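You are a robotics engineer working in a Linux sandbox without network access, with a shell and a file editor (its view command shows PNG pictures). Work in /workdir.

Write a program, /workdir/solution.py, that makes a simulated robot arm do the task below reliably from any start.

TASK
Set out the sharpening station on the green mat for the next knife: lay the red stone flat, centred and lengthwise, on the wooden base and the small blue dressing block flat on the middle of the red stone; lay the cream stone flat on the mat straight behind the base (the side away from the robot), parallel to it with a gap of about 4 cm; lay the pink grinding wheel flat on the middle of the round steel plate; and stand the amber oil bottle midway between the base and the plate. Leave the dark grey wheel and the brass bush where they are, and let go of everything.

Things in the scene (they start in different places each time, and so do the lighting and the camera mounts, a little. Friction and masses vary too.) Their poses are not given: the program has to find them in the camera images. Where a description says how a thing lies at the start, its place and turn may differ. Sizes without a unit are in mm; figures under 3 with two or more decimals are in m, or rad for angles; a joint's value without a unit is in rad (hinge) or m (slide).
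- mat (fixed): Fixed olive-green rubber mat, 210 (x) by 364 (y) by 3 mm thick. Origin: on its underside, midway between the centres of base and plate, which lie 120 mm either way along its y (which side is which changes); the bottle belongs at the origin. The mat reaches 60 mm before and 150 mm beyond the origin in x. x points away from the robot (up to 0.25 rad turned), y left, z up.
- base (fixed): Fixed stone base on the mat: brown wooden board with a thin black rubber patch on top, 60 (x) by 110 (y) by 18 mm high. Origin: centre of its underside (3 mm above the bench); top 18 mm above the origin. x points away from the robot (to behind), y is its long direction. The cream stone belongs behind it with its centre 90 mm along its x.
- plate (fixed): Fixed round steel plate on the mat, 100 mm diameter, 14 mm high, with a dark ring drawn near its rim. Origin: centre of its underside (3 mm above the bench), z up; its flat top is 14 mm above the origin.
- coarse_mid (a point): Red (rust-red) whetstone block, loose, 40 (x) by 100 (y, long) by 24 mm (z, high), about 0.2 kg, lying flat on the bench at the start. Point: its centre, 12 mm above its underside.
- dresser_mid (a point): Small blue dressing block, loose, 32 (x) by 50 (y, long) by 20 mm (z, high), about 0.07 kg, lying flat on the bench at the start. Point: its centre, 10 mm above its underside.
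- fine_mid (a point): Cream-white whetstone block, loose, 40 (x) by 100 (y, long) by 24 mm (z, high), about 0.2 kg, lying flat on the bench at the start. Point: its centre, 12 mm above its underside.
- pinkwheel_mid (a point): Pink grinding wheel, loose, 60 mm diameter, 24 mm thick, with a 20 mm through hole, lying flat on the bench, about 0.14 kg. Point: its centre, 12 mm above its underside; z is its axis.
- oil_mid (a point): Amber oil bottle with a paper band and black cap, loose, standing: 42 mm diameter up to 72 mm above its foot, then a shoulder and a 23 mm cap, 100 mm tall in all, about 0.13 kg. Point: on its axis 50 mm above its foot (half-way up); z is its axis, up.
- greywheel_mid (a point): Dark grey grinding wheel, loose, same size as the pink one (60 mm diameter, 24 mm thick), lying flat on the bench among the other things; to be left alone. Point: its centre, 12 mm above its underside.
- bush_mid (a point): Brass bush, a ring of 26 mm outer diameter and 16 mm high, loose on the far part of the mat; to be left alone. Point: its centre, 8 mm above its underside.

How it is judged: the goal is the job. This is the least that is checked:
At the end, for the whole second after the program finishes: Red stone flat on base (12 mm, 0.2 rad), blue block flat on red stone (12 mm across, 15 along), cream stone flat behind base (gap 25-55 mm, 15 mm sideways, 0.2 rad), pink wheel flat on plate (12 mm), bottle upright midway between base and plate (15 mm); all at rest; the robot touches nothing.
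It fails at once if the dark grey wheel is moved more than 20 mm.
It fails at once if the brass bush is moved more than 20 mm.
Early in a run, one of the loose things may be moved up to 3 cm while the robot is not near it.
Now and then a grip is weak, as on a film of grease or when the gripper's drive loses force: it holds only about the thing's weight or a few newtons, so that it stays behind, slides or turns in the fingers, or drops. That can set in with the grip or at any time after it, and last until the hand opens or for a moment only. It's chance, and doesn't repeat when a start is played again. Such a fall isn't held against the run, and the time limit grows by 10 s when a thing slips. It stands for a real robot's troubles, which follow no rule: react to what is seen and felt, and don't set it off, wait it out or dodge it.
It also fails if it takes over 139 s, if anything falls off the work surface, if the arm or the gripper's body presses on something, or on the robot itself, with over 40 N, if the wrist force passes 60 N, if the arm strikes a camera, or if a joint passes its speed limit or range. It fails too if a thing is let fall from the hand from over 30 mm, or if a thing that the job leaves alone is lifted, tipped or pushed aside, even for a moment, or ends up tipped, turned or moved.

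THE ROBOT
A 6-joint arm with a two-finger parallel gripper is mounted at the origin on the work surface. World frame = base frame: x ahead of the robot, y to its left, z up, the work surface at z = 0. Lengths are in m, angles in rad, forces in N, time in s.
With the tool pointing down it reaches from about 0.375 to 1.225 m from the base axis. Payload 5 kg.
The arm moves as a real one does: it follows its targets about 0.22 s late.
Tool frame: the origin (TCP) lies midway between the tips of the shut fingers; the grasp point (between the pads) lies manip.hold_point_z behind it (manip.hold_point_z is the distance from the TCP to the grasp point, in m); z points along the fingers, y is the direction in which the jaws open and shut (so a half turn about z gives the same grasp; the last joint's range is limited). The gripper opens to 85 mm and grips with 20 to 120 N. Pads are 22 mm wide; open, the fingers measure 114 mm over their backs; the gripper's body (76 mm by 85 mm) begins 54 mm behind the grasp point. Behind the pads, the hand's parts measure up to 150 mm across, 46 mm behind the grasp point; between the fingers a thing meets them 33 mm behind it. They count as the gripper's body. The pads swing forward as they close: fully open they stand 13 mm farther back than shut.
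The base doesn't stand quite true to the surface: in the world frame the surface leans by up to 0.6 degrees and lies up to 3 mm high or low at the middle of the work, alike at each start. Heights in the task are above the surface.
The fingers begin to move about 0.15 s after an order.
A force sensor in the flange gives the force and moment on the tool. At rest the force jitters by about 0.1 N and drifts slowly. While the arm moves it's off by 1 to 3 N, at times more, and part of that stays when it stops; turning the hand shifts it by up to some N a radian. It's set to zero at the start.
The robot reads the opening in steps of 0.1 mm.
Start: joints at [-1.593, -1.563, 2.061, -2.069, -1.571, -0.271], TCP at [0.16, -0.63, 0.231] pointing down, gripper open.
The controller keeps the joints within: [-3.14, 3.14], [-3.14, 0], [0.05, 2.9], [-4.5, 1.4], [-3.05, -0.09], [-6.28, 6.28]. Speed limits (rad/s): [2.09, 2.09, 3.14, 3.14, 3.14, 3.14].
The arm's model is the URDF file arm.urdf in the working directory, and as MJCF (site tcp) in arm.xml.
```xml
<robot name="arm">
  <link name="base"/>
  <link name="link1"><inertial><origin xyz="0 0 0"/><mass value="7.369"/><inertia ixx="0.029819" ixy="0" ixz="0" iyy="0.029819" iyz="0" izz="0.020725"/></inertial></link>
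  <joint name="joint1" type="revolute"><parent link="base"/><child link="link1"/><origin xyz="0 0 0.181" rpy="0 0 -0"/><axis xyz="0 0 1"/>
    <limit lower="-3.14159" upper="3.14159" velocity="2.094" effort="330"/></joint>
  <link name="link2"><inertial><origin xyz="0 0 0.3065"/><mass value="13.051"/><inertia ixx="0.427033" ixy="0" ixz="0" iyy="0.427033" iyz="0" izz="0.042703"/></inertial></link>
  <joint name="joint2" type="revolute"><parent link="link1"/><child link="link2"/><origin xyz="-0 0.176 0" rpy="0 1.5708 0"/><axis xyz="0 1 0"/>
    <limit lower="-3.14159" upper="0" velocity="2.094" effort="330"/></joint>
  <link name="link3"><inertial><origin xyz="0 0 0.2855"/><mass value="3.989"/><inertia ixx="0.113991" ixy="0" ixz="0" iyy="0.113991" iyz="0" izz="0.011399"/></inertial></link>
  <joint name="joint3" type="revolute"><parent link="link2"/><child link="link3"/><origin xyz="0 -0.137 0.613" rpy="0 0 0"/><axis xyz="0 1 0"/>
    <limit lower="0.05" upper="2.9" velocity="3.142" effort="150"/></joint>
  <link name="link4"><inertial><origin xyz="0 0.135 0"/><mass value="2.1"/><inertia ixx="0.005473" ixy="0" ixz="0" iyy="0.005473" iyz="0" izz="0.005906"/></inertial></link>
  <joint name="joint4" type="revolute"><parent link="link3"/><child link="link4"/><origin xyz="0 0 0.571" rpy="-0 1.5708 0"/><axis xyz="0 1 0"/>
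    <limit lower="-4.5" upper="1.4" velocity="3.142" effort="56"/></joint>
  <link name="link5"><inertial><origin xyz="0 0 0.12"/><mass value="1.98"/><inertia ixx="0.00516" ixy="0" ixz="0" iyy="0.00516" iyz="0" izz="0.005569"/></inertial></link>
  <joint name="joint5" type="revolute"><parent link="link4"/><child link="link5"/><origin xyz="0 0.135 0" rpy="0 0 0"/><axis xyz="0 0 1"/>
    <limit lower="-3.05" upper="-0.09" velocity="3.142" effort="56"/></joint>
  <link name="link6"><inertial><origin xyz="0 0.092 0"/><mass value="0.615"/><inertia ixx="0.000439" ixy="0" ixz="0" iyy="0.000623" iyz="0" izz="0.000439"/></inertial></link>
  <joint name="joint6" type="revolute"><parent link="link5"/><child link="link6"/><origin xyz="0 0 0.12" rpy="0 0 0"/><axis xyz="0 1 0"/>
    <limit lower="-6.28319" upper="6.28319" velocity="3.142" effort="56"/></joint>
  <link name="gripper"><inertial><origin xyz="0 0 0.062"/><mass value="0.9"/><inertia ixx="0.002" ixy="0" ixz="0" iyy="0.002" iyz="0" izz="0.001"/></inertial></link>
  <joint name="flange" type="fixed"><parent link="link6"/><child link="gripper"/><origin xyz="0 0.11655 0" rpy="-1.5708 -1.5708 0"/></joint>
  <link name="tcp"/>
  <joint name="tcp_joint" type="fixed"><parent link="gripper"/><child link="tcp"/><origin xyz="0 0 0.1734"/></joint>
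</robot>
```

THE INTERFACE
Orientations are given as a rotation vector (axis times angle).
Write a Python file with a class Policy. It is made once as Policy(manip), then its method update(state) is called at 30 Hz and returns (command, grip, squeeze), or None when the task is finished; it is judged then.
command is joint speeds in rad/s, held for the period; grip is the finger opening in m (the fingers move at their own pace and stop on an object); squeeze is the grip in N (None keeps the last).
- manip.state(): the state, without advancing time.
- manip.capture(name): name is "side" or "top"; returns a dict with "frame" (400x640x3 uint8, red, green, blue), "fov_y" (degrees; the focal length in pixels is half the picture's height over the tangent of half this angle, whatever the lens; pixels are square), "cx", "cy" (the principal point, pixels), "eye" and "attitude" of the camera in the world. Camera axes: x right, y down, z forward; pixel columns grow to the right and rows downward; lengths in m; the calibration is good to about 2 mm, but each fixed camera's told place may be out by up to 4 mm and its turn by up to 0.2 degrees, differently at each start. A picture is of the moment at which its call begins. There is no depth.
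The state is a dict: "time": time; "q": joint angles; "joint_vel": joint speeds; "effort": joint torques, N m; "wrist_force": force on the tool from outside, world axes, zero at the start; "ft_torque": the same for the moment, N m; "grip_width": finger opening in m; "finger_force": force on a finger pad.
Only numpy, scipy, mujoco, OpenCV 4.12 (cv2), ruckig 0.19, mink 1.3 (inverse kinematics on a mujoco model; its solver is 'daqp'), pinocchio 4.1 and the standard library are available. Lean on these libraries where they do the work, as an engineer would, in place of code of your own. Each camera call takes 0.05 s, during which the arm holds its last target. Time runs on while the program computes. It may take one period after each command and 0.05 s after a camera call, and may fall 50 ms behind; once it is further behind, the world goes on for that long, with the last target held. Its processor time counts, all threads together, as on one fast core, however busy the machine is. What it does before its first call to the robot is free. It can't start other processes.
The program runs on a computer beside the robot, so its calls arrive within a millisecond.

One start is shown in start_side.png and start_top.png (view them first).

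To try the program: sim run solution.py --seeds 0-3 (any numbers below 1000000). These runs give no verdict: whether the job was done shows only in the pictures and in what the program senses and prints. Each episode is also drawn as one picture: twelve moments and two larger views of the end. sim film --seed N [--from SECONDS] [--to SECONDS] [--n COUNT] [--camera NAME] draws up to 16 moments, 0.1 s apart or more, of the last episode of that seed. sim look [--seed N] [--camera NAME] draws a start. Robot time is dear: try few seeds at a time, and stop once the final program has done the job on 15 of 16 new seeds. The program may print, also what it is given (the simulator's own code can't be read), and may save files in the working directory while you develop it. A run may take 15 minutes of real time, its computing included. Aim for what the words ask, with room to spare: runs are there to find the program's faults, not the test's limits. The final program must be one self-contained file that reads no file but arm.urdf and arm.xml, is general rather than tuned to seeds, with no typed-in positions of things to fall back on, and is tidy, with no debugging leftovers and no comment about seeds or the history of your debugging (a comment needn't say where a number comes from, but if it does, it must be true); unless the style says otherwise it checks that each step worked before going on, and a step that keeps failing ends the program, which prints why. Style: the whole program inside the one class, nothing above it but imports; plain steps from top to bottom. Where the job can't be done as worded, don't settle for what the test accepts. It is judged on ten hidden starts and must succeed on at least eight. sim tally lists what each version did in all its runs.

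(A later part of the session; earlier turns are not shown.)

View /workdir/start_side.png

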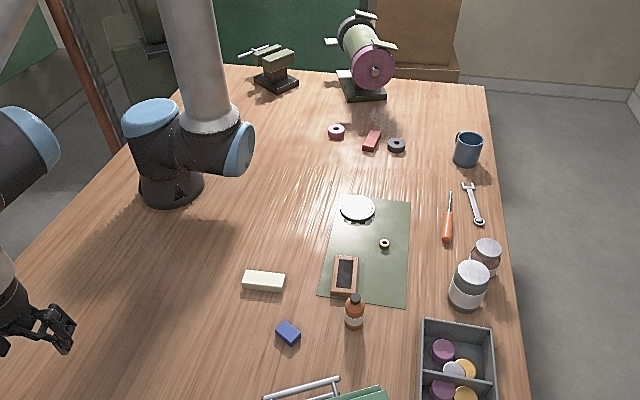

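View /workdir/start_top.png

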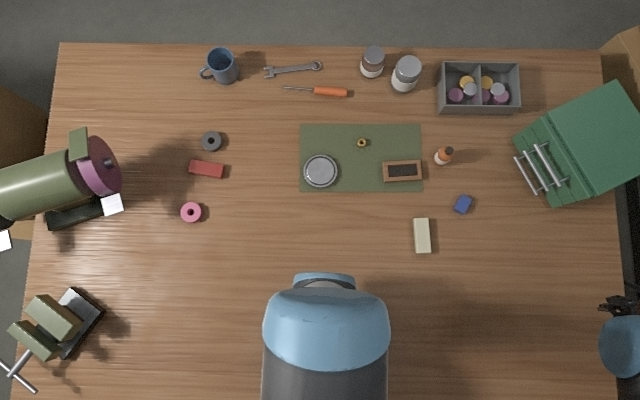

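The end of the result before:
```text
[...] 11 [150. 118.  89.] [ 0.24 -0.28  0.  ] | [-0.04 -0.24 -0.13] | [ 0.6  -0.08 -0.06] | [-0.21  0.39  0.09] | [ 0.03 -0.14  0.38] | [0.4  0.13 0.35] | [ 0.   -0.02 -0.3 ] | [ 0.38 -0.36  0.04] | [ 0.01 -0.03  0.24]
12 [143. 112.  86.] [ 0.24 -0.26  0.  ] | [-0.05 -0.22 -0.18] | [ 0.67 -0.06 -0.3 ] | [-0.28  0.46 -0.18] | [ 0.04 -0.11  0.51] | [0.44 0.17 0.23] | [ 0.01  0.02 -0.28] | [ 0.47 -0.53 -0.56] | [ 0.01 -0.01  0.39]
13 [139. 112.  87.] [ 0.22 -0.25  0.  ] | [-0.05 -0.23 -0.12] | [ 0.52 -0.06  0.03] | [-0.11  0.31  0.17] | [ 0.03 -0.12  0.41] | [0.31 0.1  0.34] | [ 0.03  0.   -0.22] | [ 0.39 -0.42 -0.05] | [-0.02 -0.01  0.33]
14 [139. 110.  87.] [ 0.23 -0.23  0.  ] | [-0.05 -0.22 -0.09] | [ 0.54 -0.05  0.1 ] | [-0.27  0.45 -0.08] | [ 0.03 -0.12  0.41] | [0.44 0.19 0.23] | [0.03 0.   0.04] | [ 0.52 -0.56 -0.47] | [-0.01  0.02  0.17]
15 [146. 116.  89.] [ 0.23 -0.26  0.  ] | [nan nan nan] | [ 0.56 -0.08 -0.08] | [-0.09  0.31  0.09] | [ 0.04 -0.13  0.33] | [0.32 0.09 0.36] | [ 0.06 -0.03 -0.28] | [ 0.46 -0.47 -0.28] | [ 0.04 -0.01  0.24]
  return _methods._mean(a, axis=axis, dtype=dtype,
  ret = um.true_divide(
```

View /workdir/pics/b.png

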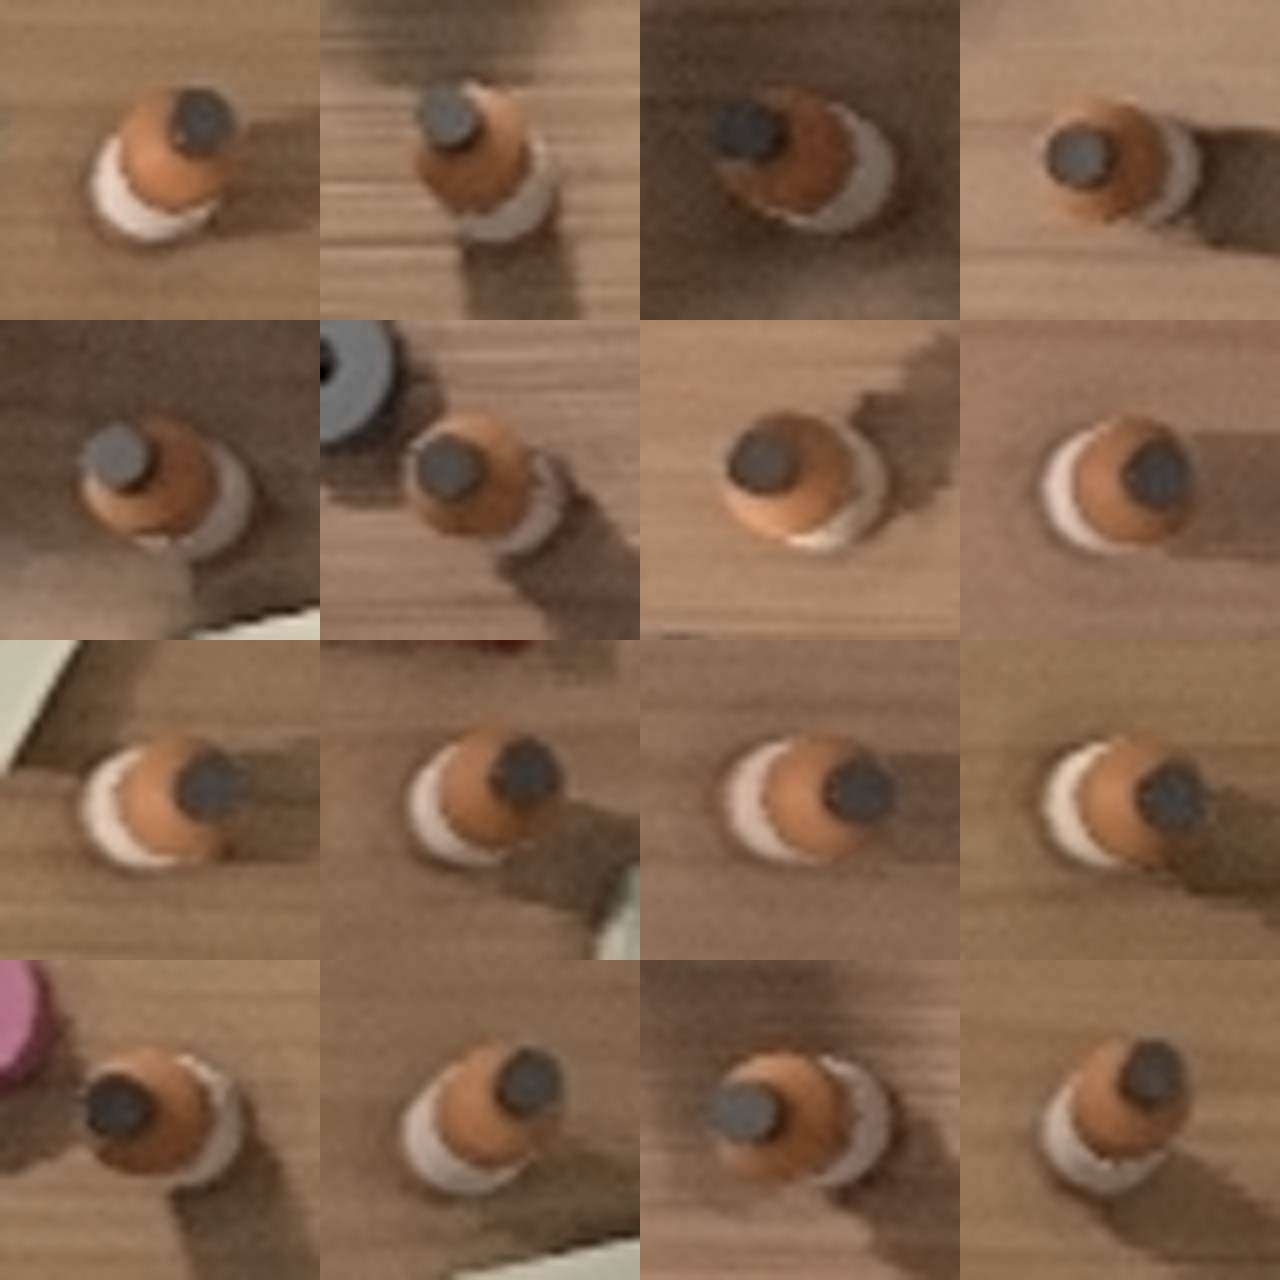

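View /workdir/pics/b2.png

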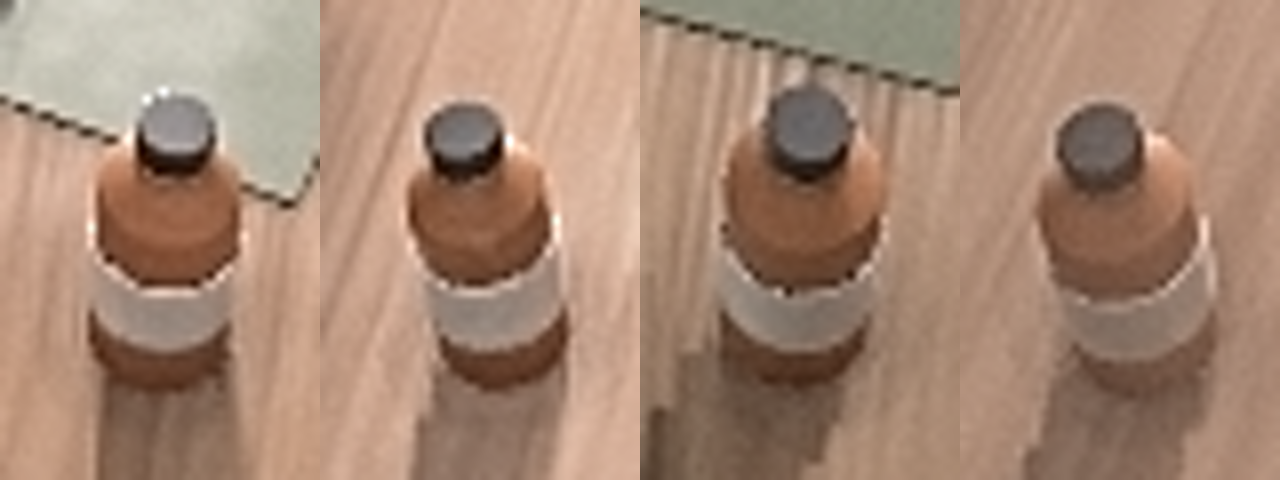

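```bash
cd /workdir; cat > dev/tri.py <<'E'
import pickle,cv2,numpy as np
from scipy.spatial.transform import Rotation as R
np.set_printoptions(precision=3,suppress=True)
def ray(c,u,v):
    f=200/np.tan(np.radians(c['fov_y'])/2);d=R.from_rotvec(c['attitude']).apply([(u-c['cx'])/f,(v-c['cy'])/f,1]);return c['eye'],d/np.linalg.norm(d)
def tri(d,a,b):
    rs=[ray(d['top'][0],*a),ray(d['side'][0],*b)];A=sum(np.eye(3)-np.outer(r,r) for e,r in rs);B=sum((np.eye(3)-np.outer(r,r))@e for e,r in rs);p=np.linalg.solve(A,B)
    return p,np.linalg.norm(np.cross(p-rs[0][0],rs[0][1]))
d=pickle.load(open('data/s2.pkl','rb'))
print('hub',tri(d,(93,163),(368,62)),'rest',tri(d,(99,211),(333,42)),'shield',tri(d,(66,148),(377,39)),'cap',tri(d,(141,204),(337,91)),'bar',tri(d,(520,178),(300,384)))
cv2.imwrite('pics/g.png',np.hstack([cv2.resize(d['top'][0]['frame'][110:260,30:180],None,fx=5,fy=5,interpolation=2),cv2.resize(d['side'][0]['frame'][0:150,280:430],None,fx=5,fy=5,interpolation=2)])[...,::-1])
for s in (0,2,9):
  im=pickle.load(open(f'data/s{s}.pkl','rb'))['top'][0]['frame'].astype(float);a=np.log(im[...,0]/im[...,2])
  us=[];vs=[]
  for u in range(60,570,6):
    col=a[30:80,u-2:u+3].mean(1);i=np.argmax(col>0.27);us.append(u);vs.append(30+i-1+(0.27-col[i-1])/(col[i]-col[i-1]))
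  us=np.array(us);vs=np.array(vs);k=np.ones(len(us),bool)
  for _ in range(5):p=np.polyfit((us[k]-320)/250,vs[k],2);k=abs(np.polyval(p,(us-320)/250)-vs)<max(.7,np.std(np.polyval(p,(us[k]-320)/250)-vs[k])*1.5)
  print('edge bow px',p)
E
python dev/tri.py
```

View /workdir/pics/g.png

```text
hub (array([0.558, 0.574, 0.158]), np.float64(0.00040679238243070066)) rest (array([0.43 , 0.503, 0.247]), np.float64(0.011438404228432501)) shield (array([0.577, 0.607, 0.228]), np.float64(0.0033007220924810964)) cap (array([0.466, 0.468, 0.092]), np.float64(0.0002680470164255994)) bar (array([ 0.551, -0.551,  0.128]), np.float64(0.0007380478617903927))
edge bow px [-0.681 -0.323 48.893]
edge bow px [-0.247  7.105 52.569]
edge bow px [-0.258 -5.646 54.568]
/workdir/dev/tri.py:13: RuntimeWarning: divide by zero encountered in divide
  im=pickle.load(open(f'data/s{s}.pkl','rb'))['top'][0]['frame'].astype(float);a=np.log(im[...,0]/im[...,2])
/workdir/dev/tri.py:13: RuntimeWarning: invalid value encountered in divide
  im=pickle.load(open(f'data/s{s}.pkl','rb'))['top'][0]['frame'].astype(float);a=np.log(im[...,0]/im[...,2])
/workdir/dev/tri.py:13: RuntimeWarning: divide by zero encountered in log
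  im=pickle.load(open(f'data/s{s}.pkl','rb'))['top'][0]['frame'].astype(float);a=np.log(im[...,0]/im[...,2])
```

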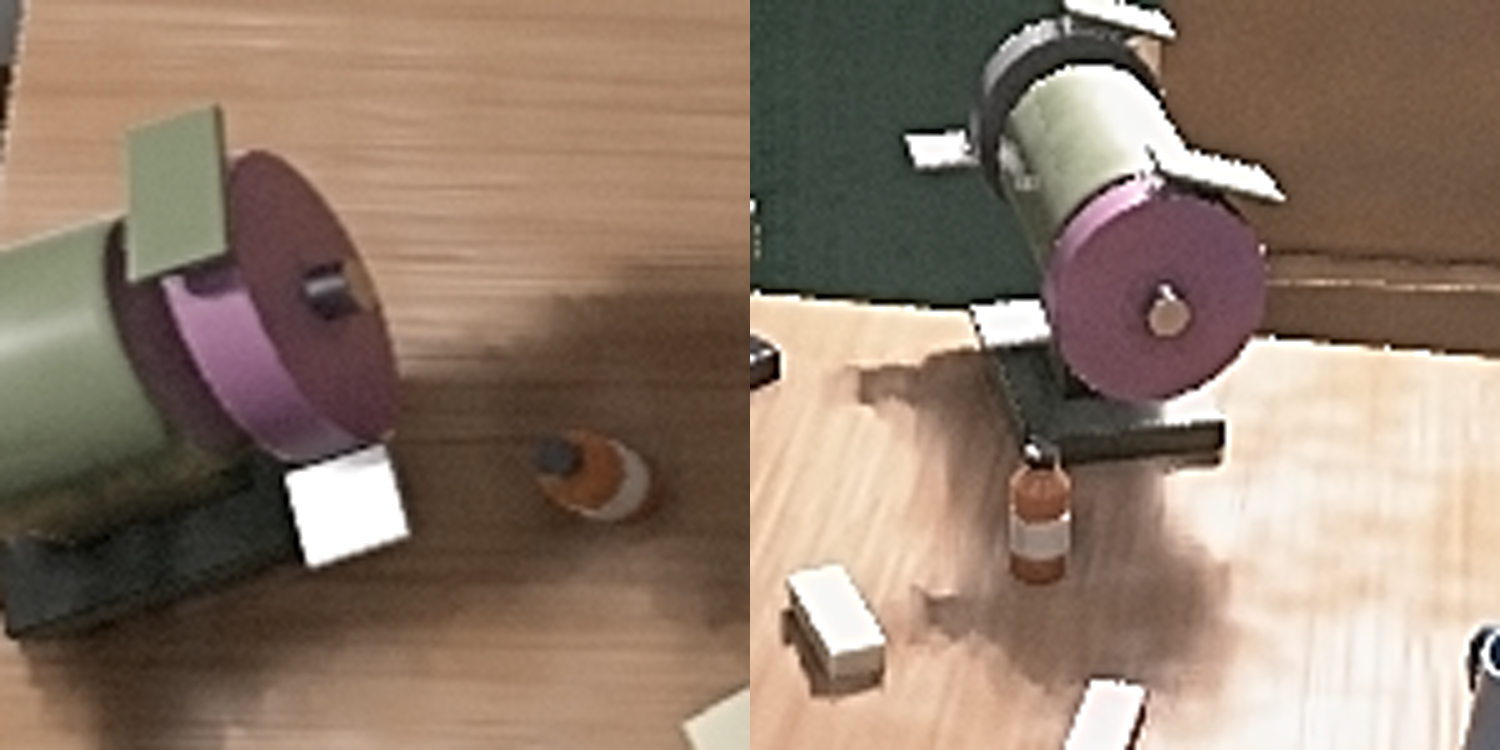

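```bash
cd /workdir; cat > solution.py <<'E'
import cv2
import mink
import mujoco
import numpy as np
import ruckig
from scipy.optimize import least_squares
from scipy.spatial.transform import Rotation


class Policy:
    """Sets out the sharpening station: look, move one thing, look again, until all five are in place.

    Lengths are in m. A hand pose is (x, y, height of the TCP above the bench, yaw, tilt); the jaws
    close square to the yaw. A thing's pose is (x, y, yaw of its length). Steps that take time are
    generators, which yield one command for each control period.
    """

    PERIOD = 1 / 30
    TIME_LIMIT = 139.0

    # Length, width and height; a round thing's length is its diameter.
    SIZE = {
        "cream stone": (0.100, 0.040, 0.024),
        "red stone": (0.100, 0.040, 0.024),
        "blue block": (0.050, 0.032, 0.020),
        "pink wheel": (0.060, 0.060, 0.024),
        "bottle": (0.042, 0.042, 0.100),
        "grey wheel": (0.060, 0.060, 0.024),
        "bush": (0.026, 0.026, 0.016),
        "mat": (0.364, 0.210, 0.003),
        "base": (0.110, 0.060, 0.018),
        "plate": (0.100, 0.100, 0.014),
    }
    ROUND = ("pink wheel", "bottle", "grey wheel", "bush", "plate")
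    JOBS = ("cream stone", "red stone", "blue block", "pink wheel", "bottle")
    LEFT_ALONE = ("grey wheel", "bush")

    # ------------------------------------------------------------------ seeing

    def photograph(self):
        """Takes a top picture and turns it into one map (0 to 1) for each colour."""
        shots = [self.manip.capture("top") for _ in range(2)]
        shot = shots[0]
        self.eye = np.array(shot["eye"])
        self.attitude = Rotation.from_rotvec(shot["attitude"]).as_matrix()
        self.centre = np.array([shot["cx"], shot["cy"]])
        self.focal = shot["frame"].shape[0] / 2 / np.tan(np.radians(shot["fov_y"]) / 2)

        # Colour ratios hardly change with the light or in shadow.
        rgb = np.mean([s["frame"] for s in shots], axis=0, dtype=np.float32) + 1
        red, blue = np.log(rgb[..., 0] / rgb[..., 1]), np.log(rgb[..., 2] / rgb[..., 1])
        light = np.log(rgb.sum(axis=2) / np.median(rgb[100:300, 140:500].sum(axis=2)))

        def ramp(value, none, full):
            return np.clip((value - none) / (full - none), 0, 1)

        neutral = ramp(red, 0.20, 0.07) * ramp(blue, -0.20, -0.07) * ramp(blue, 0.20, 0.10)
        self.colour = {
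            "mat": ramp(red, 0.14, 0.0) * ramp(blue, -0.08, -0.17) * ramp(light, 0.45, 0.2),
            "red stone": ramp(red, 0.28, 0.48) * ramp(blue, -0.26, -0.15) * ramp(blue, 0.10, 0.02),
            "blue block": ramp(blue - red, -0.05, 0.35),
            "pink wheel": ramp(blue, -0.10, 0.07) * ramp(red, 0.12, 0.26),
            "cream stone": ramp(red, 0.14, 0.07) * ramp(light, -0.10, 0.15)
            * ramp(blue, -0.23, -0.17) * ramp(blue, -0.03, -0.08),
            "grey wheel": neutral * ramp(light, 0.35, 0.15),
            "bush": ramp(blue, -0.28, -0.45),
            "amber": ramp(red - blue, 0.52, 0.72) * ramp(blue, -0.18, -0.28),
            "neutral": neutral,
        }

    def project(self, points):
        """Pixels of points given as (x, y, height above the bench)."""
        world = points + np.outer(self.bench_z(points[:, 0], points[:, 1]), (0, 0, 1))
        local = (world - self.eye) @ self.attitude
        return self.centre + self.focal * local[:, :2] / local[:, 2:]

    def unproject(self, pixel, height):
        """The (x, y) at which a pixel's ray is at a height."""
        ray = self.attitude @ np.append((pixel - self.centre) / self.focal, 1)
        return (self.eye + ray * (height - self.eye[2]) / ray[2])[:2]

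    @staticmethod
    def bench_z(x, y):
        """World z of the bench, which leans alike at each start (measured by touching it)."""
        return 0.0105 * (x - 0.535) + 0.0017 * y

    @staticmethod
    def turn(yaw):
        return np.array([[np.cos(yaw), -np.sin(yaw)], [np.sin(yaw), np.cos(yaw)]])

    @staticmethod
    def wrap(angle, period=np.pi):
        return (angle + period / 2) % period - period / 2

    @staticmethod
    def ring(length, width, height, is_round):
        """Corners of a level rectangle or circle about the origin."""
        if is_round:
            angles = np.linspace(0, 2 * np.pi, 16, endpoint=False)
            corners = np.c_[np.cos(angles), np.sin(angles)]
        else:
            corners = np.array([(1, 1), (-1, 1), (-1, -1), (1, -1)])
        return np.c_[corners * (length / 2, width / 2), np.full(len(corners), height)]

    def solid(self, name, size):
        """The two rims, bottom and top, of a block or disc."""
        length, width, height = size
        return [self.ring(length, width, z, name in self.ROUND) for z in (0, height)]

    def models(self, name):
        """The ways a thing may rest, as {stance: (size, parts)}.

        Parts are convex and are painted in order, each with a colour (None: any, "": none).
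        """
        length, width, height = size = self.SIZE[name]
        if name == "bottle":
            def section(*rims):
                return np.vstack([self.ring(d, d, z, True) for d, z in rims])
            standing = [
                (section((width, 0), (width, 0.018)), "amber"),
                (section((width, 0.018), (width, 0.053)), "neutral"),
                (section((width, 0.053), (width, 0.072), (0.020, 0.086)), "amber"),
                (section((0.023, 0.087), (0.023, height)), "neutral"),
            ]
            lying = [(points[:, ::-1] + (-height / 2, 0, width / 2), c) for points, c in standing]
            return {"flat": (size, standing), "fallen": ((height, width, width), lying)}
        if name == "mat":
            stances = {}
            for side in (1, -1):
                parts = [(self.solid(name, size)[1], "mat")]
                for fixture, along in (("base", 0.12 * side), ("plate", -0.12 * side)):
                    body = np.vstack(self.solid(fixture, self.SIZE[fixture]))
                    parts.append((body + (along, 0.045, height), ""))
                stances[side] = (size, parts)
            return stances
        sizes = {"flat": size}
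        if name not in self.ROUND:
            sizes["fallen"] = (length, height, width)
        stances = {}
        for stance, size in sizes.items():
            bottom, top = self.solid(name, size)
            parts = [(np.vstack([bottom, top]), None), (top, name)]
            if name in self.ROUND:
                parts.append((self.ring(0.38 * width, 0.38 * width, height, True), None))
            stances[stance] = (size, parts)
        return stances

    def fit(self, parts, guess, level, turns, ignored):
        """Moves a model until its picture matches the colour maps. Returns (pose, mismatch)."""
        def outline(points, pose):
            xy = points[:, :2] @ self.turn(pose[2]).T + pose[:2]
            return self.project(np.c_[xy, points[:, 2] + level])

        whole = cv2.convexHull(outline(np.vstack([p for p, _ in parts]), guess).astype(np.int32))
        window = np.zeros(ignored.shape, np.uint8)
        cv2.fillConvexPoly(window, whole, 1)
        cv2.polylines(window, [whole], True, 1, 9)
        rows, columns = np.nonzero(window)
        pixels = np.c_[columns, rows] + 0.5
        colours = sorted({c for _, c in parts if c})
        seen = np.array([self.colour[c][rows, columns] for c in colours])
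        weight = 1 - ignored[rows, columns]

        def residual(free):
            pose = np.append(free, guess[len(free):])
            least, most = np.zeros_like(seen), np.zeros_like(seen)
            for points, colour in parts:
                corners = outline(points, pose)
                corners = corners[cv2.convexHull(corners.astype(np.float32), returnPoints=False)[:, 0]]
                edges = np.roll(corners, -1, axis=0) - corners
                normals = edges[:, ::-1] * (1, -1) / np.linalg.norm(edges, axis=1)[:, None]
                outside = (pixels @ normals.T - (corners * normals).sum(axis=1)).max(axis=1)
                cover = np.clip(0.5 - outside / 2, 0, 1)
                paint = np.array([[float(c == colour)] for c in colours])
                least = least + cover * (paint - least)
                most = most + cover * ((1.0 if colour is None else paint) - most)
            return ((seen - np.clip(seen, least, most)) * weight).ravel()

        free = guess[:3 if turns else 2]
        result = least_squares(residual, free, x_scale=(0.003, 0.003, 0.06)[:len(free)],
                               ftol=1e-3, max_nfev=20)
        return np.append(result.x, guess[len(free):]), 2 * result.cost / cv2.contourArea(whole)

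    def blobs(self, colour, height, least_area):
        """Rough poses of the largest patches of a colour in the working area."""
        mask = cv2.morphologyEx((colour > 0.5).astype(np.uint8), cv2.MORPH_OPEN, np.ones((2, 2)))
        contours, _ = cv2.findContours(mask, cv2.RETR_EXTERNAL, cv2.CHAIN_APPROX_NONE)
        poses = []
        for contour in sorted(contours, key=cv2.contourArea, reverse=True):
            if cv2.contourArea(contour) < least_area or len(poses) == 4:
                break
            box = np.array([self.unproject(p, height) for p in cv2.boxPoints(cv2.minAreaRect(contour))])
            x, y = box.mean(axis=0)
            side = max(box[1] - box[0], box[2] - box[1], key=np.linalg.norm)
            if 0.2 < x < 0.78 and abs(y) < 0.56:
                poses.append(np.array([x, y, np.arctan2(side[1], side[0])]))
        return poses

    def find_station(self):
        """Finds the mat with its base and plate, and from them where each thing belongs."""
        fits = []
        for guess in self.blobs(self.colour["mat"], 0.003, 3000):
            guess[2] = guess[2] % np.pi
            for side, (_, parts) in self.models("mat").items():
                fits.append((*self.fit(parts, guess, 0, True, 0 * self.colour["mat"]), side))
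        if not fits or min(f[1] for f in fits) > 0.15:
            raise RuntimeError("the mat is not in sight")
        pose, self.mat_mismatch, side = min(fits, key=lambda f: f[1])

        def spot(along, behind):
            return pose + np.append(self.turn(pose[2]) @ (along, 0.045 - behind), 0)

        self.things["mat"] = dict(pose=pose, level=0, size=self.SIZE["mat"])
        self.things["base"] = dict(pose=spot(0.12 * side, 0), level=0.003, size=self.SIZE["base"])
        self.things["plate"] = dict(pose=spot(-0.12 * side, 0), level=0.003, size=self.SIZE["plate"])
        self.goals = {
            "cream stone": (spot(0.12 * side, 0.09), 0.003),
            "red stone": (spot(0.12 * side, 0), 0.021),
            "blue block": (spot(0.12 * side, 0), 0.045),
            "pink wheel": (spot(-0.12 * side, 0), 0.017),
            "bottle": (spot(0, 0), 0.003),
        }

    def distance(self, name, points):
        """Signed distance of (x, y) points from a thing's footprint."""
        thing = self.things[name]
        local = (points - thing["pose"][:2]) @ self.turn(thing["pose"][2])
        half = np.array(thing["size"][:2]) / 2
        if name in self.ROUND and half[0] == half[1]:
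            return np.linalg.norm(local, axis=-1) - half[0]
        beyond = np.abs(local) - half
        return np.linalg.norm(np.maximum(beyond, 0), axis=-1) + np.minimum(beyond.max(axis=-1), 0)

    def top(self, name):
        return self.things[name]["level"] + self.things[name]["size"][2]

    def level_under(self, name, point):
        """Height of what a thing centred on a point rests on."""
        bearers = ["mat", "base", "plate"] + (["red stone"] if name == "blue block" else [])
        return max([self.top(b) for b in bearers if b in self.things and self.distance(b, point) < 0],
                   default=0.0)

    def find(self, name):
        """The best match for a loose thing in the last picture, or None."""
        colour = self.colour["amber" if name == "bottle" else name]
        ignored = self.colour["blue block"] * (name == "red stone")
        models = self.models(name)
        best = None
        for guess in self.blobs(colour, 0.06 if name == "bottle" else 0.024, 15):
            on_mat = self.distance("mat", guess[:2]) < 0
            if (name == "bush" and not on_mat) or (name == "grey wheel" and on_mat):
                continue
            for stance, (size, parts) in models.items():
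                fallen_bottle = name == "bottle" and stance == "fallen"
                for yaw in np.arange(6) * np.pi / 3 if fallen_bottle else (0,):
                    pose = guess + (0, 0, yaw)
                    for _ in range(2):
                        level = self.level_under(name, pose[:2])
                        pose, mismatch = self.fit(parts, pose, level, size[0] != size[1], ignored)
                        if mismatch > 0.6:
                            break
                    mismatch += 0.02 * (stance == "fallen")
                    if best is None or mismatch < best["mismatch"]:
                        best = dict(pose=pose, level=level, size=size, stance=stance, mismatch=mismatch)
        return best
E
cat > dev/see.py <<'E'
import pickle,cv2,numpy as np,sys,time
sys.path.insert(0,'.')
from solution import Policy
np.set_printoptions(precision=3,suppress=True,linewidth=220)
class M:
    def __init__(s,d): s.d=d;s.i=0
    def capture(s,n): s.i+=1;return s.d[n][s.i%len(s.d[n])]
def draw(p,im,k=3):
    im=cv2.resize(im,None,fx=k,fy=k,interpolation=cv2.INTER_CUBIC)
    for n,t in p.things.items():
        parts=p.models(n)[t['stance']][1] if 'stance' in t else [(p.solid(n,t['size'])[1],0)]
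        for pts,c in parts:
            if c is None: continue
            px=p.project(np.c_[pts[:,:2]@p.turn(t['pose'][2]).T+t['pose'][:2],pts[:,2]+t['level']])*k-0.5
            cv2.polylines(im,[cv2.convexHull((px*16).astype(np.int32))],True,(0,255,255),1,cv2.LINE_AA,4)
    return im[110*k:290*k,130*k:510*k]
if __name__=='__main__':
  ims=[]
  for f in sys.argv[1:]:
    d=pickle.load(open(f,'rb'));p=Policy.__new__(Policy);p.manip=M(d);p.things={}
    t=time.process_time();p.photograph();p.find_station();o=f'{f} mat {p.mat_mismatch:.3f} t={time.process_time()-t:.2f}'
    for n in p.JOBS+p.LEFT_ALONE:
        t=time.process_time();b=p.find(n)
        if b: p.things[n]=b;o+=f" | {n[:4]} {b['mismatch']:.3f} {b['stance'][:2]} t{time.process_time()-t:.2f}"
        else: o+=f' | {n} NONE'
    print(o);ims.append(draw(p,d['top'][0]['frame']))
  for k in range(0,len(ims),6):
    x=ims[k:k+6];x+=[0*x[0]]*(len(x)%2)
    cv2.imwrite(f'pics/see{k//6}.png',np.vstack([np.hstack(x[j:j+2]) for j in range(0,len(x),2)])[...,::-1])
E
OMP_NUM_THREADS=1 OPENBLAS_NUM_THREADS=1 python dev/see.py data/s{0..15}.pkl
```

View /workdir/pics/see0.png

```text
data/s0.pkl mat 0.036 t=0.15 | crea 0.009 fl t0.02 | red  0.007 fl t0.05 | blue 0.015 fl t0.04 | pink 0.000 fl t0.02 | bott 0.691 fa t0.64 | grey 0.010 fl t0.01 | bush NONE
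data/s1.pkl mat 0.033 t=0.13 | crea 0.007 fl t0.04 | red  0.016 fl t0.03 | blue 0.010 fl t0.02 | pink 0.000 fl t0.01 | bott 0.409 fl t0.93 | grey 0.009 fl t0.02 | bush 0.140 fl t0.02
data/s2.pkl mat 0.035 t=0.14 | crea 0.009 fl t0.03 | red  0.005 fl t0.07 | blue 0.006 fl t0.04 | pink 0.000 fl t0.01 | bott 0.599 fa t0.93 | grey 0.010 fl t0.01 | bush NONE
data/s3.pkl mat 0.027 t=0.11 | crea 0.027 fl t0.02 | red  0.003 fl t0.04 | blue 0.011 fl t0.04 | pink 0.001 fl t0.02 | bott 0.496 fl t0.68 | grey 0.010 fl t0.01 | bush NONE
data/s4.pkl mat 0.041 t=0.13 | crea 0.013 fl t0.03 | red  0.007 fl t0.05 | blue 0.006 fl t0.02 | pink 0.001 fl t0.02 | bott 0.396 fl t1.00 | grey 0.017 fl t0.01 | bush 0.282 fl t0.02
data/s5.pkl mat 0.032 t=0.10 | crea 0.011 fl t0.09 | red  0.005 fl t0.02 | blue 0.013 fl t0.02 | pink 0.007 fl t0.01 | bott 0.458 fl t0.86 | grey 0.009 fl t0.06 | bush 0.201 fl t0.02
data/s6.pkl mat 0.045 t=0.11 | crea 0.005 fl t0.02 | red  0.005 fl t0.05 | blue 0.035 fl t0.03 | pink 0.000 fl t0.02 | bott 0.521 fl t0.74 | grey 0.025 fl t0.01 | bush NONE
data/s7.pkl mat 0.044 t=0.18 | crea 0.007 fl t0.02 | red  0.036 fl t0.05 | blue 0.018 fl t0.02 | pink 0.004 fl t0.01 | bott 0.351 fl t0.91 | grey 0.017 fl t0.01 | bush NONE
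data/s8.pkl mat 0.028 t=0.12 | crea 0.004 fl t0.02 | red  0.012 fl t0.03 | blue 0.006 fl t0.04 | pink 0.000 fl t0.01 | bott 0.592 fl t0.59 | grey 0.016 fl t0.01 | bush NONE
data/s9.pkl mat 0.044 t=0.14 | crea 0.022 fl t0.03 | red  0.013 fl t0.04 | blue 0.018 fl t0.02 | pink 0.001 fl t0.02 | bott 0.488 fl t0.70 | grey 0.016 fl t0.01 | bush 0.248 fl t0.03
data/s10.pkl mat 0.048 t=0.15 | crea 0.010 fl t0.02 | red  0.004 fl t0.04 | blue 0.032 fl t0.04 | pink 0.000 fl t0.02 | bott 0.423 fl t0.51 | grey 0.009 fl t0.01 | bush NONE
data/s11.pkl mat 0.035 t=0.10 | crea 0.006 fl t0.02 | red  0.016 fl t0.02 | blue 0.026 fl t0.04 | pink 0.000 fl t0.02 | bott 0.791 fa t0.77 | grey 0.031 fl t0.01 | bush NONE
data/s12.pkl mat 0.045 t=0.16 | crea 0.010 fl t0.02 | red  0.011 fl t0.06 | blue 0.009 fl t0.04 | pink 0.000 fl t0.01 | bott 0.619 fl t0.80 | grey 0.032 fl t0.06 | bush 0.623 fl t0.01
data/s13.pkl mat 0.029 t=0.12 | crea 0.009 fl t0.02 | red  0.026 fl t0.04 | blue 0.043 fl t0.04 | pink 0.003 fl t0.02 | bott 0.520 fl t0.88 | grey 0.017 fl t0.01 | bush NONE
data/s14.pkl mat 0.044 t=0.12 | crea 0.012 fl t0.02 | red  0.015 fl t0.07 | blue 0.010 fl t0.04 | pink 0.001 fl t0.01 | bott 0.565 fl t0.90 | grey 0.021 fl t0.06 | bush NONE
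data/s15.pkl mat 0.055 t=0.13 | crea 0.017 fl t0.11 | red  0.018 fl t0.05 | blue 0.051 fa t0.02 | pink 0.012 fl t0.01 | bott 0.731 fa t0.72 | grey 0.062 fl t0.06 | bush NONE
```

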